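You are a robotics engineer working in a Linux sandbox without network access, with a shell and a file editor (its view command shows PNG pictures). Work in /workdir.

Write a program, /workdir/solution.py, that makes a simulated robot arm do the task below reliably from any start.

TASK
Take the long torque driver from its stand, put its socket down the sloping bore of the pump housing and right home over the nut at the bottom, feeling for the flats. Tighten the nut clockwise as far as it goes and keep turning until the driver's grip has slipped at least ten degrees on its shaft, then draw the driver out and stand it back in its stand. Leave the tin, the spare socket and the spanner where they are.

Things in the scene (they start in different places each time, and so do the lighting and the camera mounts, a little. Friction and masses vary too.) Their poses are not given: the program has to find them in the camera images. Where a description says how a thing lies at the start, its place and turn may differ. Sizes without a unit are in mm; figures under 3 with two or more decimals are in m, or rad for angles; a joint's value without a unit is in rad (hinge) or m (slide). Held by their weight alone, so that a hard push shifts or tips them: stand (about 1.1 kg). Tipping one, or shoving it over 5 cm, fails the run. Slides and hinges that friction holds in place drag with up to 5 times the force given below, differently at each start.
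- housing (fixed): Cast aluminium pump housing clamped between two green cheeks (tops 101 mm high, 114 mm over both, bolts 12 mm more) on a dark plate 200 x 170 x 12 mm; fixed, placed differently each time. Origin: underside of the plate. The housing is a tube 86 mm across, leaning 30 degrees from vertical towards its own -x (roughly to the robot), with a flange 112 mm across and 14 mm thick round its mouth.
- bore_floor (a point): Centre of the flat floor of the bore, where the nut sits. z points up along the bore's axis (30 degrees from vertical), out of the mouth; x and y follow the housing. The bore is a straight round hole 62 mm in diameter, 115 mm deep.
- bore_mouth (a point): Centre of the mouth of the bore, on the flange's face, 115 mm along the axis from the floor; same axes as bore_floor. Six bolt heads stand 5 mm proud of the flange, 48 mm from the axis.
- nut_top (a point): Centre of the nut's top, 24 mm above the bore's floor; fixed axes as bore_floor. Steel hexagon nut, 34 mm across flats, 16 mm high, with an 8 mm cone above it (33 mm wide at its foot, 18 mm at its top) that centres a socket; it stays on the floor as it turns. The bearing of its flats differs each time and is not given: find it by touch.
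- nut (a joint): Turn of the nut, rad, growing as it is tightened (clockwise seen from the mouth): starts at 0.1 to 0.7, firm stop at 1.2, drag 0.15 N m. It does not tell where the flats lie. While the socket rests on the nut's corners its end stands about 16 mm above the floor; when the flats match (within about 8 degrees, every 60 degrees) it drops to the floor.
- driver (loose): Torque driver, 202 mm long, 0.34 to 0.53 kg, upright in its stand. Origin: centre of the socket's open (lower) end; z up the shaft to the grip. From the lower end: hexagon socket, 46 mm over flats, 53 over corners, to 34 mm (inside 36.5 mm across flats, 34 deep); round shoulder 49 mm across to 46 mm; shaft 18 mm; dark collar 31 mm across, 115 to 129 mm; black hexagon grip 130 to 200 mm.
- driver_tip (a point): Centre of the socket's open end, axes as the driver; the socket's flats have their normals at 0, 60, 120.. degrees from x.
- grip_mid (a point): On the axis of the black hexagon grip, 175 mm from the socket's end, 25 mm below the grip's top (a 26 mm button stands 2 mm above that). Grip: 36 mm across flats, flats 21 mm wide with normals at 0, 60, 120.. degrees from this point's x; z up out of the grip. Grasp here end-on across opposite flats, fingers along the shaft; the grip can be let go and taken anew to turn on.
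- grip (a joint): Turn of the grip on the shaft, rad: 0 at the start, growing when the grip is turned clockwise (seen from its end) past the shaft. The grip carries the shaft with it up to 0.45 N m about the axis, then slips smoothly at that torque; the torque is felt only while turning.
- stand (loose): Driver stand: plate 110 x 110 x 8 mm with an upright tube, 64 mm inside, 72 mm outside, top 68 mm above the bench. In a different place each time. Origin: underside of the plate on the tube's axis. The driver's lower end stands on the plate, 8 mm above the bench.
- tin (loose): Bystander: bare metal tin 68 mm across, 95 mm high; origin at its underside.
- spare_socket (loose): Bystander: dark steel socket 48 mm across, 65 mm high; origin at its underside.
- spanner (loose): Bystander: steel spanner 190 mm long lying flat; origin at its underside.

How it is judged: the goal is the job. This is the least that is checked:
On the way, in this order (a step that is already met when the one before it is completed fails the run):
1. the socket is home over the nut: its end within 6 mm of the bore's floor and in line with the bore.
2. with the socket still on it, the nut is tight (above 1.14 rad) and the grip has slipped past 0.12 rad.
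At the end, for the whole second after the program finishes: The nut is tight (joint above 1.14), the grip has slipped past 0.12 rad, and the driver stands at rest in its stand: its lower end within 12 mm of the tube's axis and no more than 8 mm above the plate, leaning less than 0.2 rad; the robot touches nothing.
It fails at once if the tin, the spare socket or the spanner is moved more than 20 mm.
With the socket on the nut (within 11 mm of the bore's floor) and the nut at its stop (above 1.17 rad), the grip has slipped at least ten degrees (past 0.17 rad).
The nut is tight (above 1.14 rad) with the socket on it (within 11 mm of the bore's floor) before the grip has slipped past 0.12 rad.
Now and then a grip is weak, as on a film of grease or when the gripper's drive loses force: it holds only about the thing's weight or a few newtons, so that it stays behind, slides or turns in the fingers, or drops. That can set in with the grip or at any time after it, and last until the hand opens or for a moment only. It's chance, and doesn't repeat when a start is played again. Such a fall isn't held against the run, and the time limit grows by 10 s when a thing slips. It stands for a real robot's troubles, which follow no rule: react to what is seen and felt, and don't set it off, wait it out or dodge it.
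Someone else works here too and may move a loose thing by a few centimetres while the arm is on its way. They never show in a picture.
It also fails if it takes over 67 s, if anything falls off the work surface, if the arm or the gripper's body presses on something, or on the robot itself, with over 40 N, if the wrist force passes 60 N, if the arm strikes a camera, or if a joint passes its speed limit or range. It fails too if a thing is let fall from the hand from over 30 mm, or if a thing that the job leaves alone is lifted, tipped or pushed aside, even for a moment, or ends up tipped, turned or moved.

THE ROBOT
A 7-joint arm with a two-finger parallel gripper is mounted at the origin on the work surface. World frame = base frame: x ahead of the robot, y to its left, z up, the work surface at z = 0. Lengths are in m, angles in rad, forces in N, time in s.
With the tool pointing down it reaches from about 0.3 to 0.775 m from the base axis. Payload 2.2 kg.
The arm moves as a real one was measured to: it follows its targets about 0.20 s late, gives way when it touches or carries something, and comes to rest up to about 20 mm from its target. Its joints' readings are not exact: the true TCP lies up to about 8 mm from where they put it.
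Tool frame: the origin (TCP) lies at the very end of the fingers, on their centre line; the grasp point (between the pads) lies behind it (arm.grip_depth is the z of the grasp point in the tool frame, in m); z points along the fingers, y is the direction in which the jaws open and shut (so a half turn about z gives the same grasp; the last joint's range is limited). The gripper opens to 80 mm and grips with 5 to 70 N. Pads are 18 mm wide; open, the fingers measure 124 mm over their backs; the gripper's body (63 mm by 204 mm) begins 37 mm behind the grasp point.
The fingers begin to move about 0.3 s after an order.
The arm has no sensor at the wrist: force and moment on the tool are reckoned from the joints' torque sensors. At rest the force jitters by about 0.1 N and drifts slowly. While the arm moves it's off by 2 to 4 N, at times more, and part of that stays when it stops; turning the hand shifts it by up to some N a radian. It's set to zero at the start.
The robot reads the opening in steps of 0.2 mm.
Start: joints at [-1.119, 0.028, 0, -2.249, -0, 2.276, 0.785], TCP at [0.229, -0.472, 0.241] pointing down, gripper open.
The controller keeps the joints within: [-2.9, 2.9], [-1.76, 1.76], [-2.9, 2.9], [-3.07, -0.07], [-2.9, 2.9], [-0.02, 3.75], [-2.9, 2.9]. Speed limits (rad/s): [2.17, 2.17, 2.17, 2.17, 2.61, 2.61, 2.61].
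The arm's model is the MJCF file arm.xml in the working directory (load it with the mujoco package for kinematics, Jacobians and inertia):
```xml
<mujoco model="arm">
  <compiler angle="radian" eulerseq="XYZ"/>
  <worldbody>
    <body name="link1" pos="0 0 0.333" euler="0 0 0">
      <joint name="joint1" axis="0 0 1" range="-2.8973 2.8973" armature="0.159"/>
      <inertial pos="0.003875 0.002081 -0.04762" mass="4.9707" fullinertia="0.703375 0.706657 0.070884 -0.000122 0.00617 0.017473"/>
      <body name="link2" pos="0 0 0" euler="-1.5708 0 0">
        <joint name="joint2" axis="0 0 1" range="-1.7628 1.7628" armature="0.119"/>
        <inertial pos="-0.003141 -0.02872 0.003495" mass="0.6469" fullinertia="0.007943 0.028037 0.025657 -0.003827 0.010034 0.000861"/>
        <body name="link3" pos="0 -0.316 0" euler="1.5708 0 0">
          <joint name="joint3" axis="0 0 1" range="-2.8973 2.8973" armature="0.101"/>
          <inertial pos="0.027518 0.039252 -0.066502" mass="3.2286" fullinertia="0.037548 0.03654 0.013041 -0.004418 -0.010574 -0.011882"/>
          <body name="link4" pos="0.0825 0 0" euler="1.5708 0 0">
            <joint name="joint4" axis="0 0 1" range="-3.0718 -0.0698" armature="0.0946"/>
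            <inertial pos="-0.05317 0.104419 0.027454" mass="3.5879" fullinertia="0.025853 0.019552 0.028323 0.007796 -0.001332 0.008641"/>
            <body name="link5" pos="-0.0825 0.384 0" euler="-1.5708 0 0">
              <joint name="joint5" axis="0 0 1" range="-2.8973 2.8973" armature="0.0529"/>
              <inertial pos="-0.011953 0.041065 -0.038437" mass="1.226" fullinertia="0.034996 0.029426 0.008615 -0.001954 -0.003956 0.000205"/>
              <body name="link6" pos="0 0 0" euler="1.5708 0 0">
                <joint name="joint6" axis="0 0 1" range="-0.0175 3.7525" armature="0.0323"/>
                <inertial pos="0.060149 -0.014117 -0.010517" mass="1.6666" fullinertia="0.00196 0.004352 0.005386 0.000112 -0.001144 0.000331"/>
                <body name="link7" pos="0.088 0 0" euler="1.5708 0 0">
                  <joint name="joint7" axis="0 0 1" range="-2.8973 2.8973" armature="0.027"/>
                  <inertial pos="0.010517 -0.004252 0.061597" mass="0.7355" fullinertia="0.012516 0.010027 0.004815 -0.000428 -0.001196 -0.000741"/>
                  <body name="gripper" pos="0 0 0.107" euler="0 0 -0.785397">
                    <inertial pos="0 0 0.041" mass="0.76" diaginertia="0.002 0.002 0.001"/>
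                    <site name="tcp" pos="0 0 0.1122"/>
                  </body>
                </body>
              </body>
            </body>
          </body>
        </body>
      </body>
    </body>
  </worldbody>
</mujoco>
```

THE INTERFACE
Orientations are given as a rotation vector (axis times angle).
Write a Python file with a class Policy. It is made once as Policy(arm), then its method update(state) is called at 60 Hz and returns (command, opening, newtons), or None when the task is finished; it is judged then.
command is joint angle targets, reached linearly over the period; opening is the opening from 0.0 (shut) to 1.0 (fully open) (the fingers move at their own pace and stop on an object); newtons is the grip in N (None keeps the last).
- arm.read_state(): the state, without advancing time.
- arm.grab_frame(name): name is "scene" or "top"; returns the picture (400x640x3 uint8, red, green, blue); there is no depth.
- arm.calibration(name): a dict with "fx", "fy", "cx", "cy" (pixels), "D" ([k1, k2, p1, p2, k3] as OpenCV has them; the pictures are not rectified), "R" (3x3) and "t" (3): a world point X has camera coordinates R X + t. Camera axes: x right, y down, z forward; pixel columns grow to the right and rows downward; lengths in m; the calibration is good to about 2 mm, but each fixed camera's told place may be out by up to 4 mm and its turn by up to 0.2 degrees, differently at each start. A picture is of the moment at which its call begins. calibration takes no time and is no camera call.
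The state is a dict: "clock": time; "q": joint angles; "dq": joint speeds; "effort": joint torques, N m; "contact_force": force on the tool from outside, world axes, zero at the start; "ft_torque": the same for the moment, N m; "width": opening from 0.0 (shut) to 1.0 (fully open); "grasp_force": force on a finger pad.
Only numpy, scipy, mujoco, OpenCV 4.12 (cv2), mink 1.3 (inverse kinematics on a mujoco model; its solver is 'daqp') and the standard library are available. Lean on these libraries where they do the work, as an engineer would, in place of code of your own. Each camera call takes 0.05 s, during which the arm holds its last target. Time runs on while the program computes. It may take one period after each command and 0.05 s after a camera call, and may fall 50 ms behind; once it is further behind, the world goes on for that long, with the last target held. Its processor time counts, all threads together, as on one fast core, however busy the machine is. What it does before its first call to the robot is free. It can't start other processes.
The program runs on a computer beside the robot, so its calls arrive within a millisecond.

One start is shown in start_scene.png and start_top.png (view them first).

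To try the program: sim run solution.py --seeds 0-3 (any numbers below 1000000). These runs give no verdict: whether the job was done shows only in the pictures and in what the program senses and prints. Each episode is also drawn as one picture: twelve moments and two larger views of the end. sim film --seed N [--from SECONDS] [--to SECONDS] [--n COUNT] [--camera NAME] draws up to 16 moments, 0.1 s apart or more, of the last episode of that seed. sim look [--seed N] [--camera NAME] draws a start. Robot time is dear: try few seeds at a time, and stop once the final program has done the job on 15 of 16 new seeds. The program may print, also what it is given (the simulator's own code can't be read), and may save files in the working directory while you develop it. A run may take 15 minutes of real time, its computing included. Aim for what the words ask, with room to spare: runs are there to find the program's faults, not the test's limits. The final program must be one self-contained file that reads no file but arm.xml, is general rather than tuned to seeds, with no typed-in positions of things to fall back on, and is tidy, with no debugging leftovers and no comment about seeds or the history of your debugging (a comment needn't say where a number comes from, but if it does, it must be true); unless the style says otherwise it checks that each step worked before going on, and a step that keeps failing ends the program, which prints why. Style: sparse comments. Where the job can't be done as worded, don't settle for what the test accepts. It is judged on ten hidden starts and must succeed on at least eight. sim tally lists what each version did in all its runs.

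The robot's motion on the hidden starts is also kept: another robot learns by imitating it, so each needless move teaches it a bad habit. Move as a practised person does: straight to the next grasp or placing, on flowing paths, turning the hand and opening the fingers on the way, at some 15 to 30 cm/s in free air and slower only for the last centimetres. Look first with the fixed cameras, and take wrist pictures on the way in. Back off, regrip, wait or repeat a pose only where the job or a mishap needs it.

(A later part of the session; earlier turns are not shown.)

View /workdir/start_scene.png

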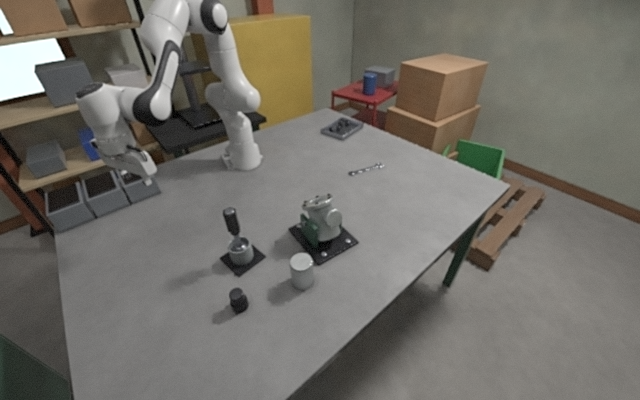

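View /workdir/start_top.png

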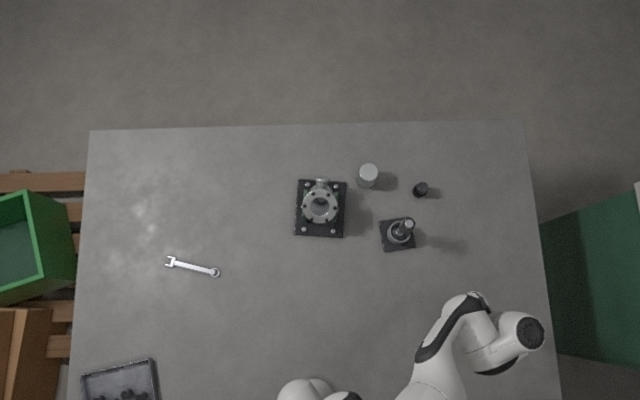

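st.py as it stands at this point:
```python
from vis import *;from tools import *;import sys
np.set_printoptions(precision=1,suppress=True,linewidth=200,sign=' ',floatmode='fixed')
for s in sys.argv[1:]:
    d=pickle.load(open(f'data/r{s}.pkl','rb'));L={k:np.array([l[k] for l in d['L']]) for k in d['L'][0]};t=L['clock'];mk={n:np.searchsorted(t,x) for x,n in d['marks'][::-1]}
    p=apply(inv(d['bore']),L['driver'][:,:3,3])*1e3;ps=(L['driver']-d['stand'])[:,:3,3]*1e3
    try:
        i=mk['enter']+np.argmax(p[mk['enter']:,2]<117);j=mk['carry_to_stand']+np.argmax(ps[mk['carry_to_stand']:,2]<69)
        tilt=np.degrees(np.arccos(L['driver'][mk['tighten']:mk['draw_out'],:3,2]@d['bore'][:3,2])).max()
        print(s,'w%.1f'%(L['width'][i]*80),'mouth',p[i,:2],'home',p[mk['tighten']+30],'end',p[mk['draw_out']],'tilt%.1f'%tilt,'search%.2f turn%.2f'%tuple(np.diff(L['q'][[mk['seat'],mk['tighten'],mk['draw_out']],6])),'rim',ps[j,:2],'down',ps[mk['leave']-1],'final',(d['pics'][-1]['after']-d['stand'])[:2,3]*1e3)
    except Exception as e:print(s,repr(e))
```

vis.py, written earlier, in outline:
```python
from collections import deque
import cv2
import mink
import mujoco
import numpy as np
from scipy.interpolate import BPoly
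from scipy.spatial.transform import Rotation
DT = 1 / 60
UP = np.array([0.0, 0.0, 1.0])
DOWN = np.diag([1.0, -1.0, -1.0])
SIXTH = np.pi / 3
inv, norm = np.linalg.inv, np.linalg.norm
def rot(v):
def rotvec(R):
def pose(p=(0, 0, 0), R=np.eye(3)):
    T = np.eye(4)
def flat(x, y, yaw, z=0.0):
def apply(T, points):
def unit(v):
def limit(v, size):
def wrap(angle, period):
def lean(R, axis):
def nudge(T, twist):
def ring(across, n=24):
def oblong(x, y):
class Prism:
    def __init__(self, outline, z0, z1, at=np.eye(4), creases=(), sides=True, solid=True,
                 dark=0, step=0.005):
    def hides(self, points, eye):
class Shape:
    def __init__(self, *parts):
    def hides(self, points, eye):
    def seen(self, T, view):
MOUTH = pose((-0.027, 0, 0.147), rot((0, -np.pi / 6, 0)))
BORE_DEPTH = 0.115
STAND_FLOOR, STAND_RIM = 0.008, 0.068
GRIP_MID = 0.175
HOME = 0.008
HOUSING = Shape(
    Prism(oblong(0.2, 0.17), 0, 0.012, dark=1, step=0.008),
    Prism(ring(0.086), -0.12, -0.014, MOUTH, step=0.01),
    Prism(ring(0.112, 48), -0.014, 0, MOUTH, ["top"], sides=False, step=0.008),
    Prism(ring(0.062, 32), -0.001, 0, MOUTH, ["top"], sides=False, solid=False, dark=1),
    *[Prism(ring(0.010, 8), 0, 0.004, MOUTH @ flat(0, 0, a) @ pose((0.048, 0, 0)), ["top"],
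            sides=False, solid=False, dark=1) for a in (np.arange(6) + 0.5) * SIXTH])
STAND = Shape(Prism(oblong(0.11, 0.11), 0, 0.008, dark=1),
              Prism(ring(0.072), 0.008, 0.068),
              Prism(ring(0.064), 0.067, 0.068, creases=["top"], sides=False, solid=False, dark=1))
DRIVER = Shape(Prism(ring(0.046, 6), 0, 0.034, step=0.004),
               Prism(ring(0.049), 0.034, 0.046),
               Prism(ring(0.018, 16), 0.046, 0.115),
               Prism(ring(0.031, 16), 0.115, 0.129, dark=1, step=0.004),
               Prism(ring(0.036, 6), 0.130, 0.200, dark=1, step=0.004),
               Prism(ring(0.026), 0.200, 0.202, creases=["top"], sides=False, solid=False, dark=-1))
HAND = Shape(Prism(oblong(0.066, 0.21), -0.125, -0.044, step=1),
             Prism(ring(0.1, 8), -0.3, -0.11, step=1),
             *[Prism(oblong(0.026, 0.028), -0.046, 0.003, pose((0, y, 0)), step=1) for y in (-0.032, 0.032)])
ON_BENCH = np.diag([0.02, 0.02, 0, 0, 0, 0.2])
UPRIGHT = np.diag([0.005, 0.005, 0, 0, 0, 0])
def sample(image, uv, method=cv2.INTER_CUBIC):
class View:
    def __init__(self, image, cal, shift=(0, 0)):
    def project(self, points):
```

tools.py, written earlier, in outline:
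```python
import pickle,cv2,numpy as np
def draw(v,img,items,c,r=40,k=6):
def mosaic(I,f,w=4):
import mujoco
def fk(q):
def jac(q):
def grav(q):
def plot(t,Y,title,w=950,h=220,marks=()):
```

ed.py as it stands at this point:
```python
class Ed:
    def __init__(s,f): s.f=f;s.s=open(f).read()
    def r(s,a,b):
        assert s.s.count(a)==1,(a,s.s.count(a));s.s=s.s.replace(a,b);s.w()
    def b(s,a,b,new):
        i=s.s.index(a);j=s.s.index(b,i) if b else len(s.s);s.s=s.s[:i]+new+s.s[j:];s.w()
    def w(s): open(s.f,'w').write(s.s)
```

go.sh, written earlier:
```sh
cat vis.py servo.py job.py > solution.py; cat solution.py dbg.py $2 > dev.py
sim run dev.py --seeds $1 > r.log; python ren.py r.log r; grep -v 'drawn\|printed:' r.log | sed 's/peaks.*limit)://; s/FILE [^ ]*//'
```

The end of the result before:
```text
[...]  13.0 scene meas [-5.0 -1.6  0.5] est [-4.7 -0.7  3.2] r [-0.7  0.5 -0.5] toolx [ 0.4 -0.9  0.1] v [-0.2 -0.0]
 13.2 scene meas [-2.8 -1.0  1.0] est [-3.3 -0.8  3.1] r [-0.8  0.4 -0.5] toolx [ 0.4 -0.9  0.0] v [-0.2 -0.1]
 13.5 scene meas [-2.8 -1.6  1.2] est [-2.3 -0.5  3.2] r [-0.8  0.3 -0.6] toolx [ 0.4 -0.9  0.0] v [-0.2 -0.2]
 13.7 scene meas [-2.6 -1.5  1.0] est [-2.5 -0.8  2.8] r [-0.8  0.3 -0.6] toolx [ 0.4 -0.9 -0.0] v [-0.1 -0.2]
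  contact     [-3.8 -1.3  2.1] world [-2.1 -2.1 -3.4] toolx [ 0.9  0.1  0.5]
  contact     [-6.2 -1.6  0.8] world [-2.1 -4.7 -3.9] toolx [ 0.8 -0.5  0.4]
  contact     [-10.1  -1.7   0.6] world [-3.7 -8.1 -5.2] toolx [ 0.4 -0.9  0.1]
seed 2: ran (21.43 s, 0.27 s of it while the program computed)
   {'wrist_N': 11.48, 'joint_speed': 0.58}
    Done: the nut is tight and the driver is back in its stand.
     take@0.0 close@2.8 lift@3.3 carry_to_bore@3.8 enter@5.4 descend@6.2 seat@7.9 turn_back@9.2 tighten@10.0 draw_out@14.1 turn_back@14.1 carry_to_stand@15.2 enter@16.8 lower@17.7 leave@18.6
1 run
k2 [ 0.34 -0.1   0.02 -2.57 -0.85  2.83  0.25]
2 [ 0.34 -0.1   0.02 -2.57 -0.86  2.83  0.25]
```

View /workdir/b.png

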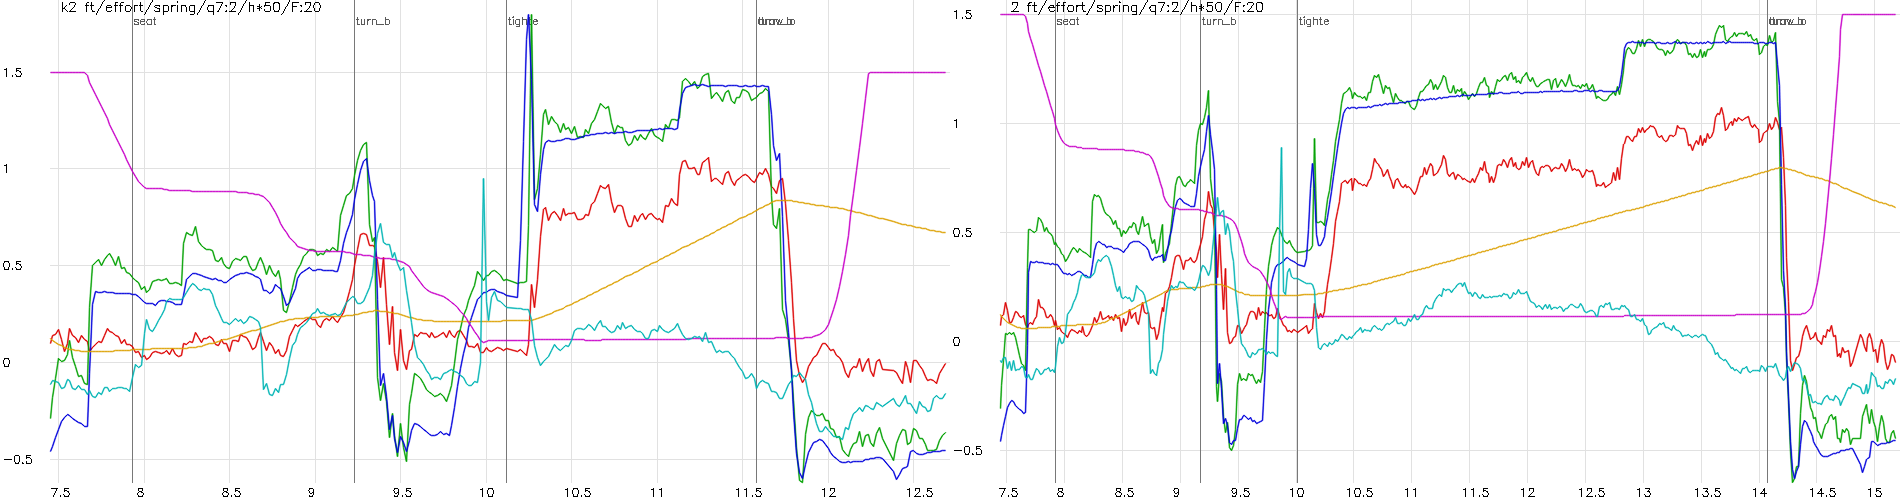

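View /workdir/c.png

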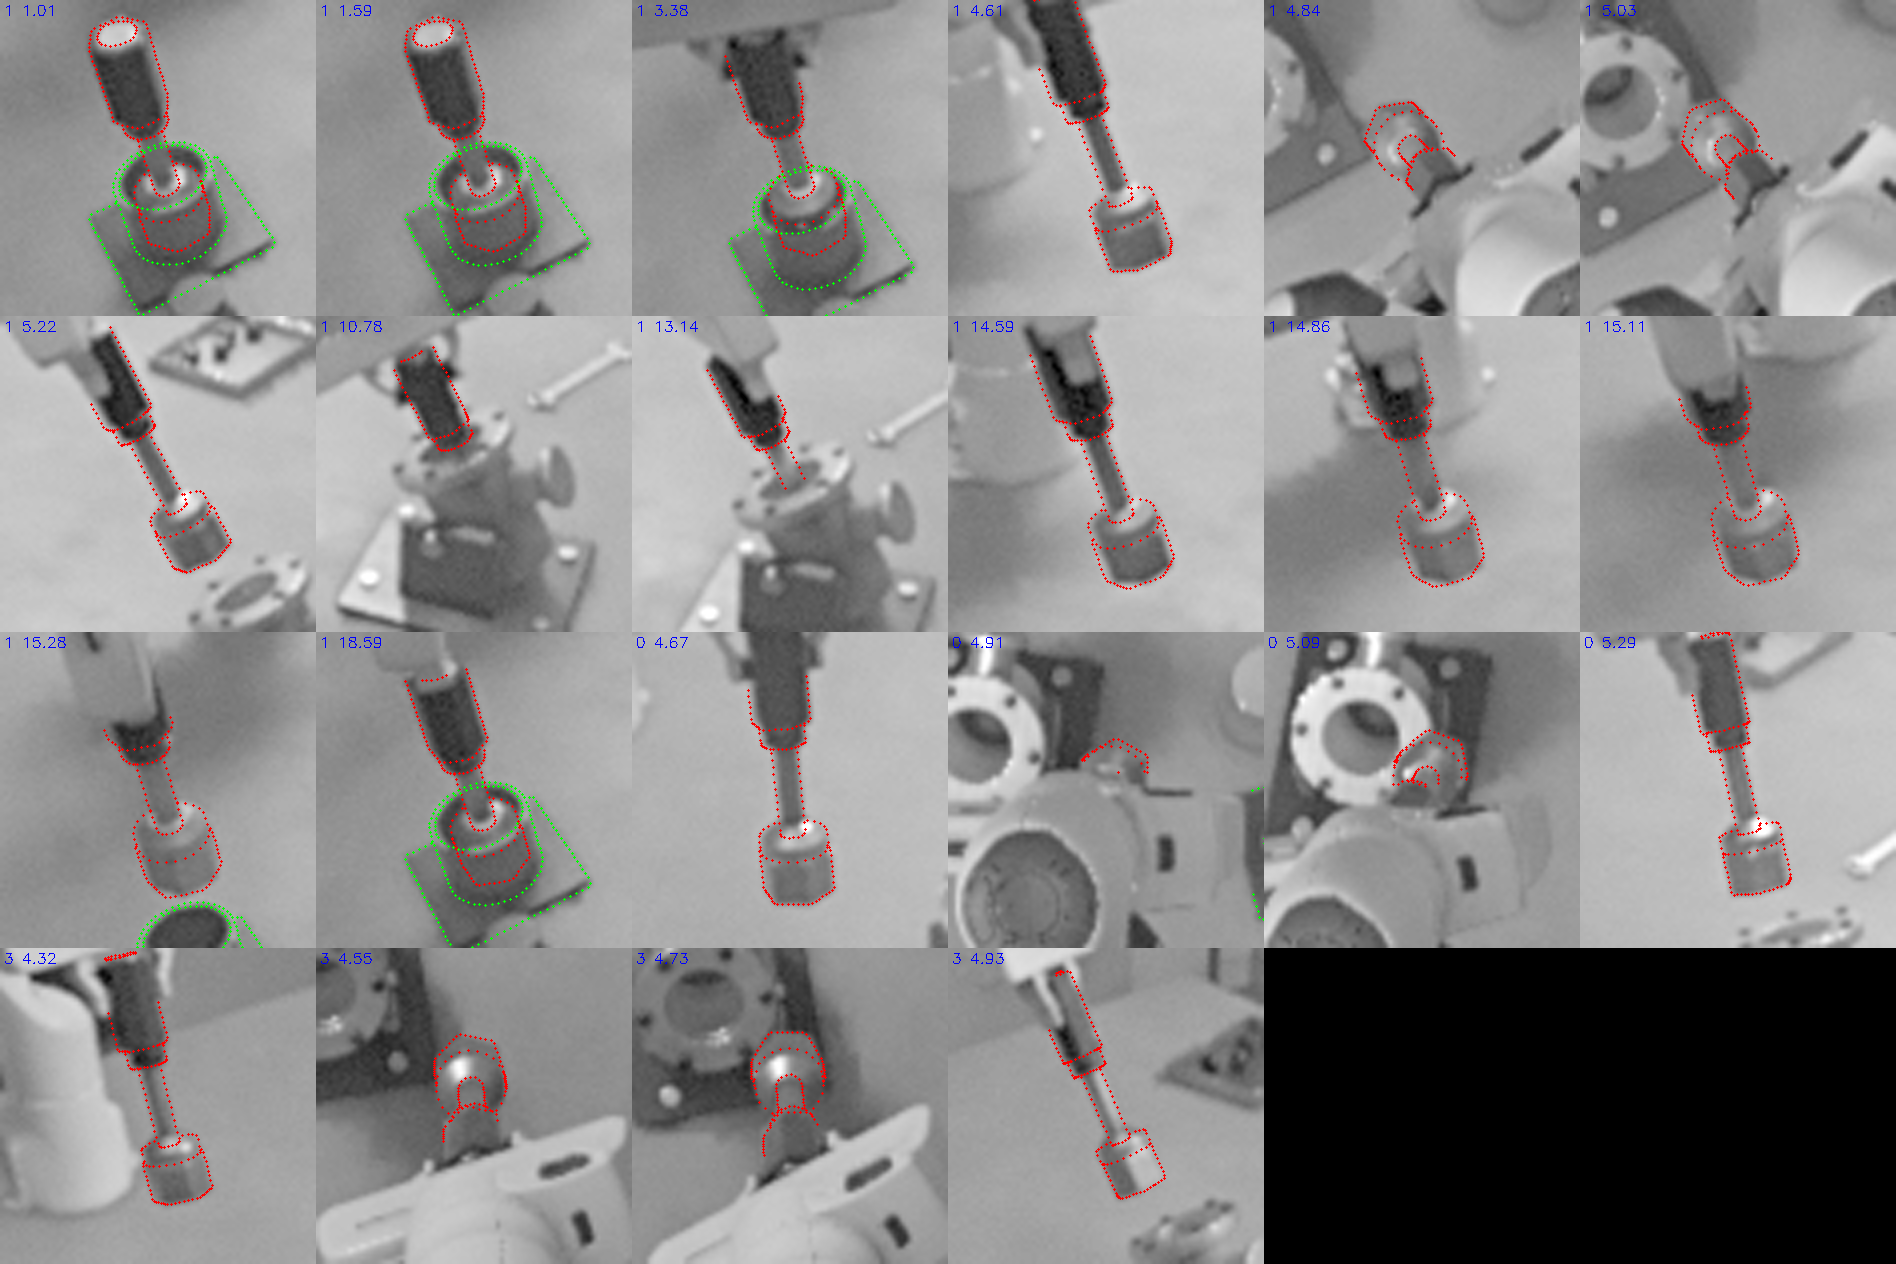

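```bash
cd /workdir; sh go.sh 4-9; python st.py 4 5 6 7 8 9; for i in 4 5 6 7 8 9; do cp data/r$i.pkl data/rk$i.pkl; done
cat > batch.py <<'E'
from vis import *;from tools import *;import sys
np.set_printoptions(precision=1,suppress=True,linewidth=200,sign=' ',floatmode='fixed')
PH=pose((0,0,.1662),DOWN@rot(UP*SIXTH/2));R=[]
def B(q,z):
    F=fk(q);J=jac(q);lev=F[:3,2]*(.1662-z);J[:3]+=np.cross(J[3:].T,lev).T
    return np.c_[J,np.eye(6,3),np.eye(6,3)@F[:3,[0,2]],np.r_[np.cross(F[:3,1],lev),F[:3,1]]]
for k,s in enumerate(sys.argv[1:]):
    d=pickle.load(open(f'data/r{s}.pkl','rb'));L={k:np.array([l[k] for l in d['L']]) for k in d['L'][0]};t=L['clock'];mk={n:np.searchsorted(t,x) for x,n in d['marks'][::-1]};end=mk.get('recover',1e9)
    def add(kind,i,dir,y,sig,z=0,ex=(0,0,0,0)):
        if i>=end:return
        b=dir@B(L['q'][i],z)[:len(dir)];R.append((k,kind,np.r_[b,b[10:]*(i>mk.get('tighten',1e9))],np.r_[b[:7],-b[:7]*grav(L['q'][i]),b[7:10],ex],y,sig))
    rest=None
    for p in d['pics'][1:]:
        i=min(np.searchsorted(t,p['t']),len(t)-1)
        if not L['holding'][i]:
            if i<mk['lift']:rest=p['after']
            continue
        F=fk(L['q'][i]);T=F@PH;v=View(np.dstack([p['im']]*3),p['cal'],p['shift']);v.blockers=[(HAND,F),(HOUSING,d['housing']),(STAND,d['stand'])]
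        if T[2,3]<.085 or mk.get('descend',1e9)<i<mk.get('carry_to_stand',1e9):continue
        if norm((T-d['stand'])[:2,3])>.1:v.backdrop=d['pics'][p['name']=='scene']['im'].astype('f4')
        r=unit(T[:3,3]-v.eye);a=unit(np.cross(r,T[:3,2]));b=np.cross(a,r);z=0*a
        D,u,c=fit(DRIVER,p['after'] if 0 else T,[v],np.c_[np.r_[a,z]*.005,np.r_[b,z]*.005,np.r_[z,r]*.02],0,(2,1.5,1,1,.8,.8));e=apply(D,UP*.06)-apply(T,UP*.06)
        if p['name']=='scene':add('sa',i,a,e@a,.0008,.06);add('sb',i,b,e@b,.0008,.06,(1,0,0,0));add('tilt',i,np.r_[z,r],u[2]*.02,.006)
        elif support(DRIVER,D,[v])>.3:add('ta',i,a,e@a,.0015,.06)
    i=mk['lift'];F=fk(L['q'][i])
    for ax in(0,2):add('pin%d'%ax,i,F[:3,ax],F[:3,ax]@(apply(rest,UP*.175)-apply(F@PH,UP*.175)),.0015 if ax==0 else .0007,.175)
    if 'draw_out' in mk:
      for i in np.linspace(mk['tighten']+30,mk['draw_out'],4).astype(int):
        e=(d['bore']-fk(L['q'][i])@PH)[:3,3]
        for ax in range(3):add('nut%d'%ax,i,d['bore'][:3,ax],e@d['bore'][:3,ax],.001,0,np.r_[0,-np.eye(3)[ax]])
n=k+1
for name,gs in dict(none=[0]*17,off=[.01]*7+[0]*10,flex=[0]*7+[3e-4]*7+[0]*3,both=[.01]*7+[3e-4]*7+[0]*3,all=[.01]*7+[3e-4]*7+[.005]*3).items():
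  for js,bs in((.001,.002),(.002,.002),(.003,.002)):
    gs_=np.r_[gs,.003,.003,0,.003];ls=np.r_[[js]*7,bs,bs,bs/2,.008,.005,.005,.0015,.0005,.005];sg=np.r_[gs_,np.tile(ls,n)]
    A=np.array([np.r_[g,np.kron(np.eye(n)[k],l)]*sg/s for k,_,l,g,y,s in R]);y=np.array([r[4]/r[5] for r in R]);H=A.T@A+np.eye(len(sg));u=np.linalg.solve(H,A.T@y);x=u*sg*1e3
    print(name,js,'nll %.1f'%(.5*(y@y-y@A@u+np.linalg.slogdet(H)[1])),x[:7],x[7:14]*100,x[14:17],x[17:21])
    if js==.002:
        res=(y-A@u)*[r[5] for r in R]*1e3;K=np.array([r[1] for r in R]);print('     ',{str(k):round(float(np.sqrt(np.mean(res[K==k]**2))),1) for k in sorted(set(K))},'holdx',x[21:].reshape(n,-1)[:,10],'z',x[21:].reshape(n,-1)[:,11])
E
python batch.py k{0..9}
```

```text
seed 4: ran (19.79 s, 0.26 s of it while the program computed)
   {'wrist_N': 10.82, 'joint_speed': 0.52}
    Done: the nut is tight and the driver is back in its stand.
     take@0.0 close@2.7 lift@3.3 carry_to_bore@3.8 enter@5.6 descend@6.4 seat@8.1 tighten@10.7 draw_out@12.2 turn_back@12.2 carry_to_stand@13.3 enter@15.2 lower@16.1 leave@17.0
seed 5: ran (18.13 s, 0.27 s of it while the program computed)
   {'wrist_N': 9.54, 'joint_speed': 0.48}
    Done: the nut is tight and the driver is back in its stand.
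     take@0.0 close@2.3 lift@2.9 carry_to_bore@3.4 enter@5.3 descend@6.2 seat@7.4 tighten@9.1 draw_out@10.4 turn_back@10.4 carry_to_stand@11.6 enter@13.6 lower@14.4 leave@15.3
seed 6: ran (18.09 s, 0.28 s of it while the program computed)
   {'wrist_N': 9.47, 'joint_speed': 0.5}
    Done: the nut is tight and the driver is back in its stand.
     take@0.0 close@2.6 lift@3.2 carry_to_bore@3.7 enter@5.3 descend@6.1 seat@7.2 tighten@9.4 draw_out@10.7 turn_back@10.7 carry_to_stand@11.8 enter@13.5 lower@14.3 leave@15.3
seed 7: ran (26.73 s, 0.3 s of it while the program computed)
   {'wrist_N': 11.47, 'joint_speed': 0.54}
    Mishap at 13.1 s: the wrist can turn no further.
    Done: the nut is tight and the driver is back in its stand.
     take@0.0 close@2.5 lift@3.1 carry_to_bore@3.6 enter@5.4 descend@6.2 seat@7.6 tighten@13.0 recover@13.1 take@14.0 close@16.0 seat@17.1 tighten@17.3 draw_out@19.1 turn_back@19.1 carry_to_stand@20.2 enter@22.1 lower@22.9 leave@23.9
seed 8: ran (18.78 s, 0.27 s of it while the program computed)
   {'wrist_N': 9.93, 'joint_speed': 0.56}
    Done: the nut is tight and the driver is back in its stand.
     take@0.0 close@2.4 lift@2.9 carry_to_bore@3.4 enter@5.5 descend@6.3 seat@7.4 tighten@9.3 draw_out@11.1 turn_back@11.1 carry_to_stand@12.2 enter@14.2 lower@15.0 leave@16.0
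seed 9: ran (19.09 s, 0.26 s of it while the program computed)
   {'wrist_N': 9.44, 'joint_speed': 0.56}
    Done: the nut is tight and the driver is back in its stand.
     take@0.0 close@2.8 lift@3.3 carry_to_bore@3.8 enter@5.4 descend@6.2 seat@7.3 tighten@9.8 draw_out@12.0 turn_back@12.0 carry_to_stand@13.1 enter@14.6 lower@15.4 leave@16.3
6 run
4 w35.5 mouth [-1.0 -0.6] home [ 3.8  0.2  4.7] end [ 1.0  2.1  4.7] tilt0.6 search1.02 turn1.21 rim [ 0.5  0.8] down [ 2.3  0.4  9.5] final [-0.3  3.0]
5 w35.4 mouth [-1.3 -1.3] home [-1.2  3.0  4.6] end [ 0.9  6.4  4.7] tilt0.7 search0.56 turn1.07 rim [ 0.2 -0.3] down [ 1.3 -1.6  9.5] final [-2.3 -0.7]
6 w35.4 mouth [-1.4 -0.7] home [-0.0  4.3  2.6] end [ 3.3  6.8  2.8] tilt0.9 search0.75 turn1.07 rim [ 0.0 -0.7] down [ 1.5 -1.8  9.1] final [-0.5 -1.8]
7 w35.4 mouth [-1.1 -1.3] home [ 0.9  9.0 -1.0] end [ 1.9  3.7  3.8] tilt3.1 search2.61 turn-0.62 rim [ 0.2 -0.6] down [ 1.7 -1.4  8.8] final [-1.5 -1.3]
8 w35.7 mouth [-0.7 -0.4] home [ 3.0  1.4  3.7] end [ 5.2  0.7  3.8] tilt0.8 search0.50 turn1.45 rim [-0.4 -0.8] down [ 0.5 -1.5  9.7] final [-3.6 -0.6]
9 w35.5 mouth [-1.0 -0.3] home [ 3.9  1.6  5.6] end [ 8.2 -2.9  5.6] tilt0.6 search0.88 turn1.76 rim [ 0.2 -0.0] down [ 1.3 -0.6 10.6] final [-5.9  2.5]
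none 0.001 nll 403.1 [ 0.0  0.0  0.0  0.0  0.0  0.0  0.0] [ 0.0  0.0  0.0  0.0  0.0  0.0  0.0] [ 0.0  0.0  0.0] [ 3.1  7.3  0.0  1.3]
none 0.002 nll 360.9 [ 0.0  0.0  0.0  0.0  0.0  0.0  0.0] [ 0.0  0.0  0.0  0.0  0.0  0.0  0.0] [ 0.0  0.0  0.0] [ 2.9  5.8  0.0  1.7]
      {'nut0': 1.0, 'nut1': 1.1, 'nut2': 0.7, 'pin0': 0.9, 'pin2': 0.6, 'sa': 0.8, 'sb': 0.7, 'ta': 1.7, 'tilt': 7.6} holdx [ 2.7  5.4 -0.2  2.0  3.1  3.1  2.6  1.1  1.0  2.2] z [ 0.2 -2.6  0.0 -2.1 -0.8 -1.9 -4.0  0.0 -0.8 -0.9]
none 0.003 nll 338.8 [ 0.0  0.0  0.0  0.0  0.0  0.0  0.0] [ 0.0  0.0  0.0  0.0  0.0  0.0  0.0] [ 0.0  0.0  0.0] [ 2.7  4.9  0.0  2.0]
off 0.001 nll 314.4 [-7.1 -4.0 10.0 -5.8  9.9 -5.1 15.4] [ 0.0  0.0  0.0  0.0  0.0  0.0  0.0] [ 0.0  0.0  0.0] [ 2.4  5.0  0.0  2.4]
off 0.002 nll 305.0 [-7.5 -3.8 10.2 -6.1  9.9 -4.4 14.7] [ 0.0  0.0  0.0  0.0  0.0  0.0  0.0] [ 0.0  0.0  0.0] [ 2.5  4.8  0.0  2.5]
      {'nut0': 0.9, 'nut1': 1.1, 'nut2': 0.6, 'pin0': 0.8, 'pin2': 0.5, 'sa': 0.6, 'sb': 0.6, 'ta': 1.8, 'tilt': 7.2} holdx [ 4.5  6.1  1.3  3.6  5.1  5.2  4.5  3.6  2.4  3.0] z [ 1.4 -1.1  0.9 -0.6  0.5  0.0 -2.1  0.3  0.8  0.5]
off 0.003 nll 301.5 [-7.9 -3.8 10.3 -6.4 10.1 -3.8 14.3] [ 0.0  0.0  0.0  0.0  0.0  0.0  0.0] [ 0.0  0.0  0.0] [ 2.5  4.8  0.0  2.5]
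flex 0.001 nll 348.3 [ 0.0  0.0  0.0  0.0  0.0  0.0  0.0] [  0.0   3.1  16.6  39.0 -22.5  67.3   0.1] [ 0.0  0.0  0.0] [ 3.0  4.6  0.0  2.3]
flex 0.002 nll 331.9 [ 0.0  0.0  0.0  0.0  0.0  0.0  0.0] [  0.0   2.5   9.2  38.3 -16.2  41.8   0.1] [ 0.0  0.0  0.0] [ 3.0  4.6  0.0  2.4]
      {'nut0': 1.0, 'nut1': 1.1, 'nut2': 0.6, 'pin0': 0.9, 'pin2': 0.5, 'sa': 0.7, 'sb': 0.6, 'ta': 1.9, 'tilt': 7.5} holdx [ 3.5  6.1  1.1  2.9  4.7  4.5  3.5  3.7  2.0  2.8] z [-1.5 -3.5 -1.5 -3.3 -2.3 -3.2 -5.6 -2.1 -1.9 -2.0]
flex 0.003 nll 323.4 [ 0.0  0.0  0.0  0.0  0.0  0.0  0.0] [  0.0   1.9   4.5  36.9 -12.2  26.3   0.1] [ 0.0  0.0  0.0] [ 3.0  4.7  0.0  2.4]
both 0.001 nll 313.1 [ -7.8 -12.6  10.6  -5.6   9.3  -6.2  15.5] [ 0.0 15.7  5.6 14.3 -4.1 -4.1  0.1] [ 0.0  0.0  0.0] [ 1.8  5.5  0.0  2.8]
both 0.002 nll 304.1 [ -8.2 -12.0  10.9  -6.2   9.3  -5.8  14.8] [ 0.0 15.4  3.8 11.6 -2.9 -5.2  0.1] [ 0.0  0.0  0.0] [ 1.8  5.3  0.0  2.9]
      {'nut0': 0.9, 'nut1': 1.1, 'nut2': 0.6, 'pin0': 0.7, 'pin2': 0.4, 'sa': 0.6, 'sb': 0.6, 'ta': 1.7, 'tilt': 7.2} holdx [ 4.6  6.1  1.7  3.8  5.6  5.3  4.6  4.1  2.6  3.0] z [ 1.9 -0.6  1.5  0.1  1.2  0.8 -1.6  0.7  1.3  1.0]
both 0.003 nll 301.0 [ -8.6 -11.3  11.0  -6.1   9.6  -5.3  14.4] [ 0.0 14.5  2.7 11.6 -2.4 -5.3  0.1] [ 0.0  0.0  0.0] [ 1.9  5.2  0.0  2.9]
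all 0.001 nll 316.8 [ -8.1 -14.2  10.9  -5.8   9.4  -6.6  15.8] [ 0.0 16.4  6.2 12.8 -3.9 -4.9  0.1] [-0.0 -0.2 -1.2] [ 1.8  5.7  0.0  2.8]
all 0.002 nll 307.9 [ -7.4 -13.1  10.5  -7.1   8.8  -6.0  15.1] [ 0.0 16.5  4.3 10.5 -2.8 -5.4  0.1] [ 0.4 -0.5 -0.2] [ 1.9  5.3  0.0  2.8]
      {'nut0': 0.9, 'nut1': 1.0, 'nut2': 0.6, 'pin0': 0.8, 'pin2': 0.4, 'sa': 0.6, 'sb': 0.6, 'ta': 1.7, 'tilt': 7.2} holdx [ 4.6  6.1  1.7  3.8  5.6  5.3  4.6  4.0  2.6  3.0] z [ 1.8 -0.6  1.5  0.0  1.2  0.8 -1.6  0.7  1.3  0.9]
all 0.003 nll 304.8 [ -7.4 -12.0  10.4  -7.1   8.9  -5.5  14.7] [ 0.0 15.6  3.0 10.8 -2.3 -5.3  0.1] [ 0.5 -0.5  0.2] [ 2.0  5.2  0.0  2.9]
```

```bash
cd /workdir; python - <<'E'
from ed import Ed
e=Ed('servo.py')
e.r('''    DELAY, S''','''    USUAL_JOINT_ERROR = np.array([-7.5, -3.8, 10.2, -6.1, 9.9, -4.4, 0]) / 1000
    DELAY, S''')
e.r('= np.zeros(7), np.zeros(3)','= self.USUAL_JOINT_ERROR.copy(), np.zeros(3)')
e.r('self.plan.update(self.q)','self.plan.update(self.q + self.joint_error)')
e.b('        self.reach.set_target','        steps,','        self.steer(self.plan, self.goal, dt)\n')
e.r('    def command(','''    def steer(self, joints, goal, dt):
        self.reach.set_target(mink.SE3.from_matrix(pose(-self.base_error) @ goal @ self.REACH))
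        joints.integrate_inplace(mink.solve_ik(joints, self.tasks, dt, "daqp", 1e-5, limits=self.limits), dt)

    def foresee(self, *goals):
        """The joint angles after going through the hand poses, and the worst miss on the way."""
        joints, miss = mink.Configuration(self.model, self.plan.q), 0.0
        for goal in goals:
            for _ in range(12):
                self.steer(joints, goal, 0.15)
            miss = max(miss, norm(self.reach.compute_error(joints)))
        return joints.q, miss

    def command(''')
e=Ed('job.py')
e.b('        # With the hand crosswise','    def enter(','''        R = self.in_line(self.bore)
        q, _ = self.servo.foresee(pose(self.bore[:3, 3], R) @ inv(self.hold))
        yield from self.travel([[(*self.aim[:2, 3], mouth[2] + 0.1), mouth + 0.1 * axis, mouth + 0.018 * axis]],
                               self.in_line(self.bore, q[6] - WRIST_COCKED), arrive=0.04, steady=(0, 0.04),
                               looks=[(left, self.watch_driver) for left in (0.17, 0.07, 0.015)])

''')
e.b('    def descend(','    def seat(','''    def descend(self):
        touch = self.resistance(-self.bore[:3, 2], 8)
        if not (yield from self.travel([[apply(self.bore, 0.028 * UP)]], None, 0.14, 0.035, stop=touch)):
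            yield from self.travel([[apply(self.bore, 0.015 * UP)]], speed=0.035, stop=touch)

''')
e.r('def watch_driver(self, name="scene")','def watch_driver(self)')
e.r('view = self.look(name)\n        view.blockers +=','view = self.look("scene")\n        view.blockers +=')
e.r('''self.first[name].grey
        if name == "scene":
    ''','''self.first["scene"].grey
''')
e.r(''',
                        0.2 if name == "scene" else 0.4,''',', 0.2,')
e.r('[0.003] * 7 + [0.002] * 3','[0.0025] * 7 + [0.002, 0.002, 0.001]')
e.r('0.8 if self.place == "stand"','0.4 if self.place == "stand"')
e=Ed('vis.py');e.r('HOME = 0.008\n','HOME = 0.008\nWRIST_COCKED = -0.25\n')
E
cat > probe.py <<'E'
def _probe(s,frame,z):
    yield from s.travel([[apply(frame,UP*z)]],speed=.08);o=[]
    for d in([1,0,0],[-1,0,0],[0,1,0],[0,-1,0]):
        yield from s.travel([[apply(frame,UP*z+.016*np.array(d))]],speed=.04);yield from s.wait(.3)
        o.append(apply(inv(frame),s.driver[:3,3])@np.abs(d)*1e3)
        yield from s.travel([[apply(frame,UP*z)]],speed=.04)
    print('probe',z,np.array(o),'centre',np.reshape(o,(2,2)).mean(1))
_d=Policy.descend
def descend(s):
    yield from _probe(s,s.bore,.1);yield from _probe(s,s.bore,.035);yield from _d(s)
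Policy.descend=descend
E
sh go.sh 1,4,7 probe.py; python st.py 1 4 7
```

```text
seed 1: ran (30.07 s, 0.28 s of it while the program computed)
   {'wrist_N': 8.41, 'joint_speed': 0.35}
    probe 0.1 [10.  -7.1  4.5 -5. ] centre [ 1.4 -0.2]
    probe 0.035 [ 8.4 -6.3  3.7 -4.4] centre [ 1.1 -0.3]
    Done: the nut is tight and the driver is back in its stand.
     take@0.0 close@2.4 lift@3.0 carry_to_bore@3.5 enter@5.4 descend@17.4 seat@18.0 tighten@20.9 draw_out@22.5 turn_back@22.5 carry_to_stand@23.6 enter@25.5 lower@26.3 leave@27.2
seed 4: ran (31.22 s, 0.28 s of it while the program computed)
   {'wrist_N': 11.56, 'joint_speed': 0.51}
    probe 0.1 [12.1 -5.7  4.1 -7.2] centre [ 3.2 -1.5]
    probe 0.035 [11.5 -4.4  4.  -5.4] centre [ 3.5 -0.7]
    Done: the nut is tight and the driver is back in its stand.
     take@0.0 close@2.7 lift@3.3 carry_to_bore@3.8 enter@5.9 descend@17.9 seat@18.5 tighten@22.2 draw_out@23.5 turn_back@23.5 carry_to_stand@24.6 enter@26.5 lower@27.3 leave@28.4
seed 7: ran (30.41 s, 0.31 s of it while the program computed)
   {'wrist_N': 9.91, 'joint_speed': 0.48}
    probe 0.1 [ 7.3 -4.2  6.2 -7. ] centre [ 1.5 -0.4]
    probe 0.035 [ 6.6 -3.3  6.  -5.6] centre [1.6 0.2]
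    Done: the nut is tight and the driver is back in its stand.
     take@0.0 close@2.5 lift@3.1 carry_to_bore@3.6 enter@5.9 descend@17.9 seat@18.5 tighten@21.1 draw_out@22.8 turn_back@22.8 carry_to_stand@23.9 enter@25.8 lower@26.6 leave@27.6
3 run
1 w35.9 mouth [-0.9 -0.6] home [ 2.9 -3.5  5.4] end [ 1.6 -3.3  5.5] tilt0.5 search1.17 turn1.20 rim [ 0.4  0.6] down [ 1.1 -0.3 10.2] final [-2.5  3.5]
4 w36.0 mouth [ 1.6 -0.6] home [ 1.6  2.5  5.2] end [ 1.3  3.1  5.3] tilt0.4 search1.53 turn1.06 rim [ 0.2  0.1] down [ 2.3 -0.9  9.8] final [-2.8 -0.5]
7 w35.4 mouth [-0.8 -1.2] home [ 2.2  0.4  3.9] end [ 1.2 -0.8  3.9] tilt0.6 search1.04 turn1.39 rim [ 0.1 -0.5] down [ 1.6 -1.2  8.5] final [-0.7 -0.6]
```

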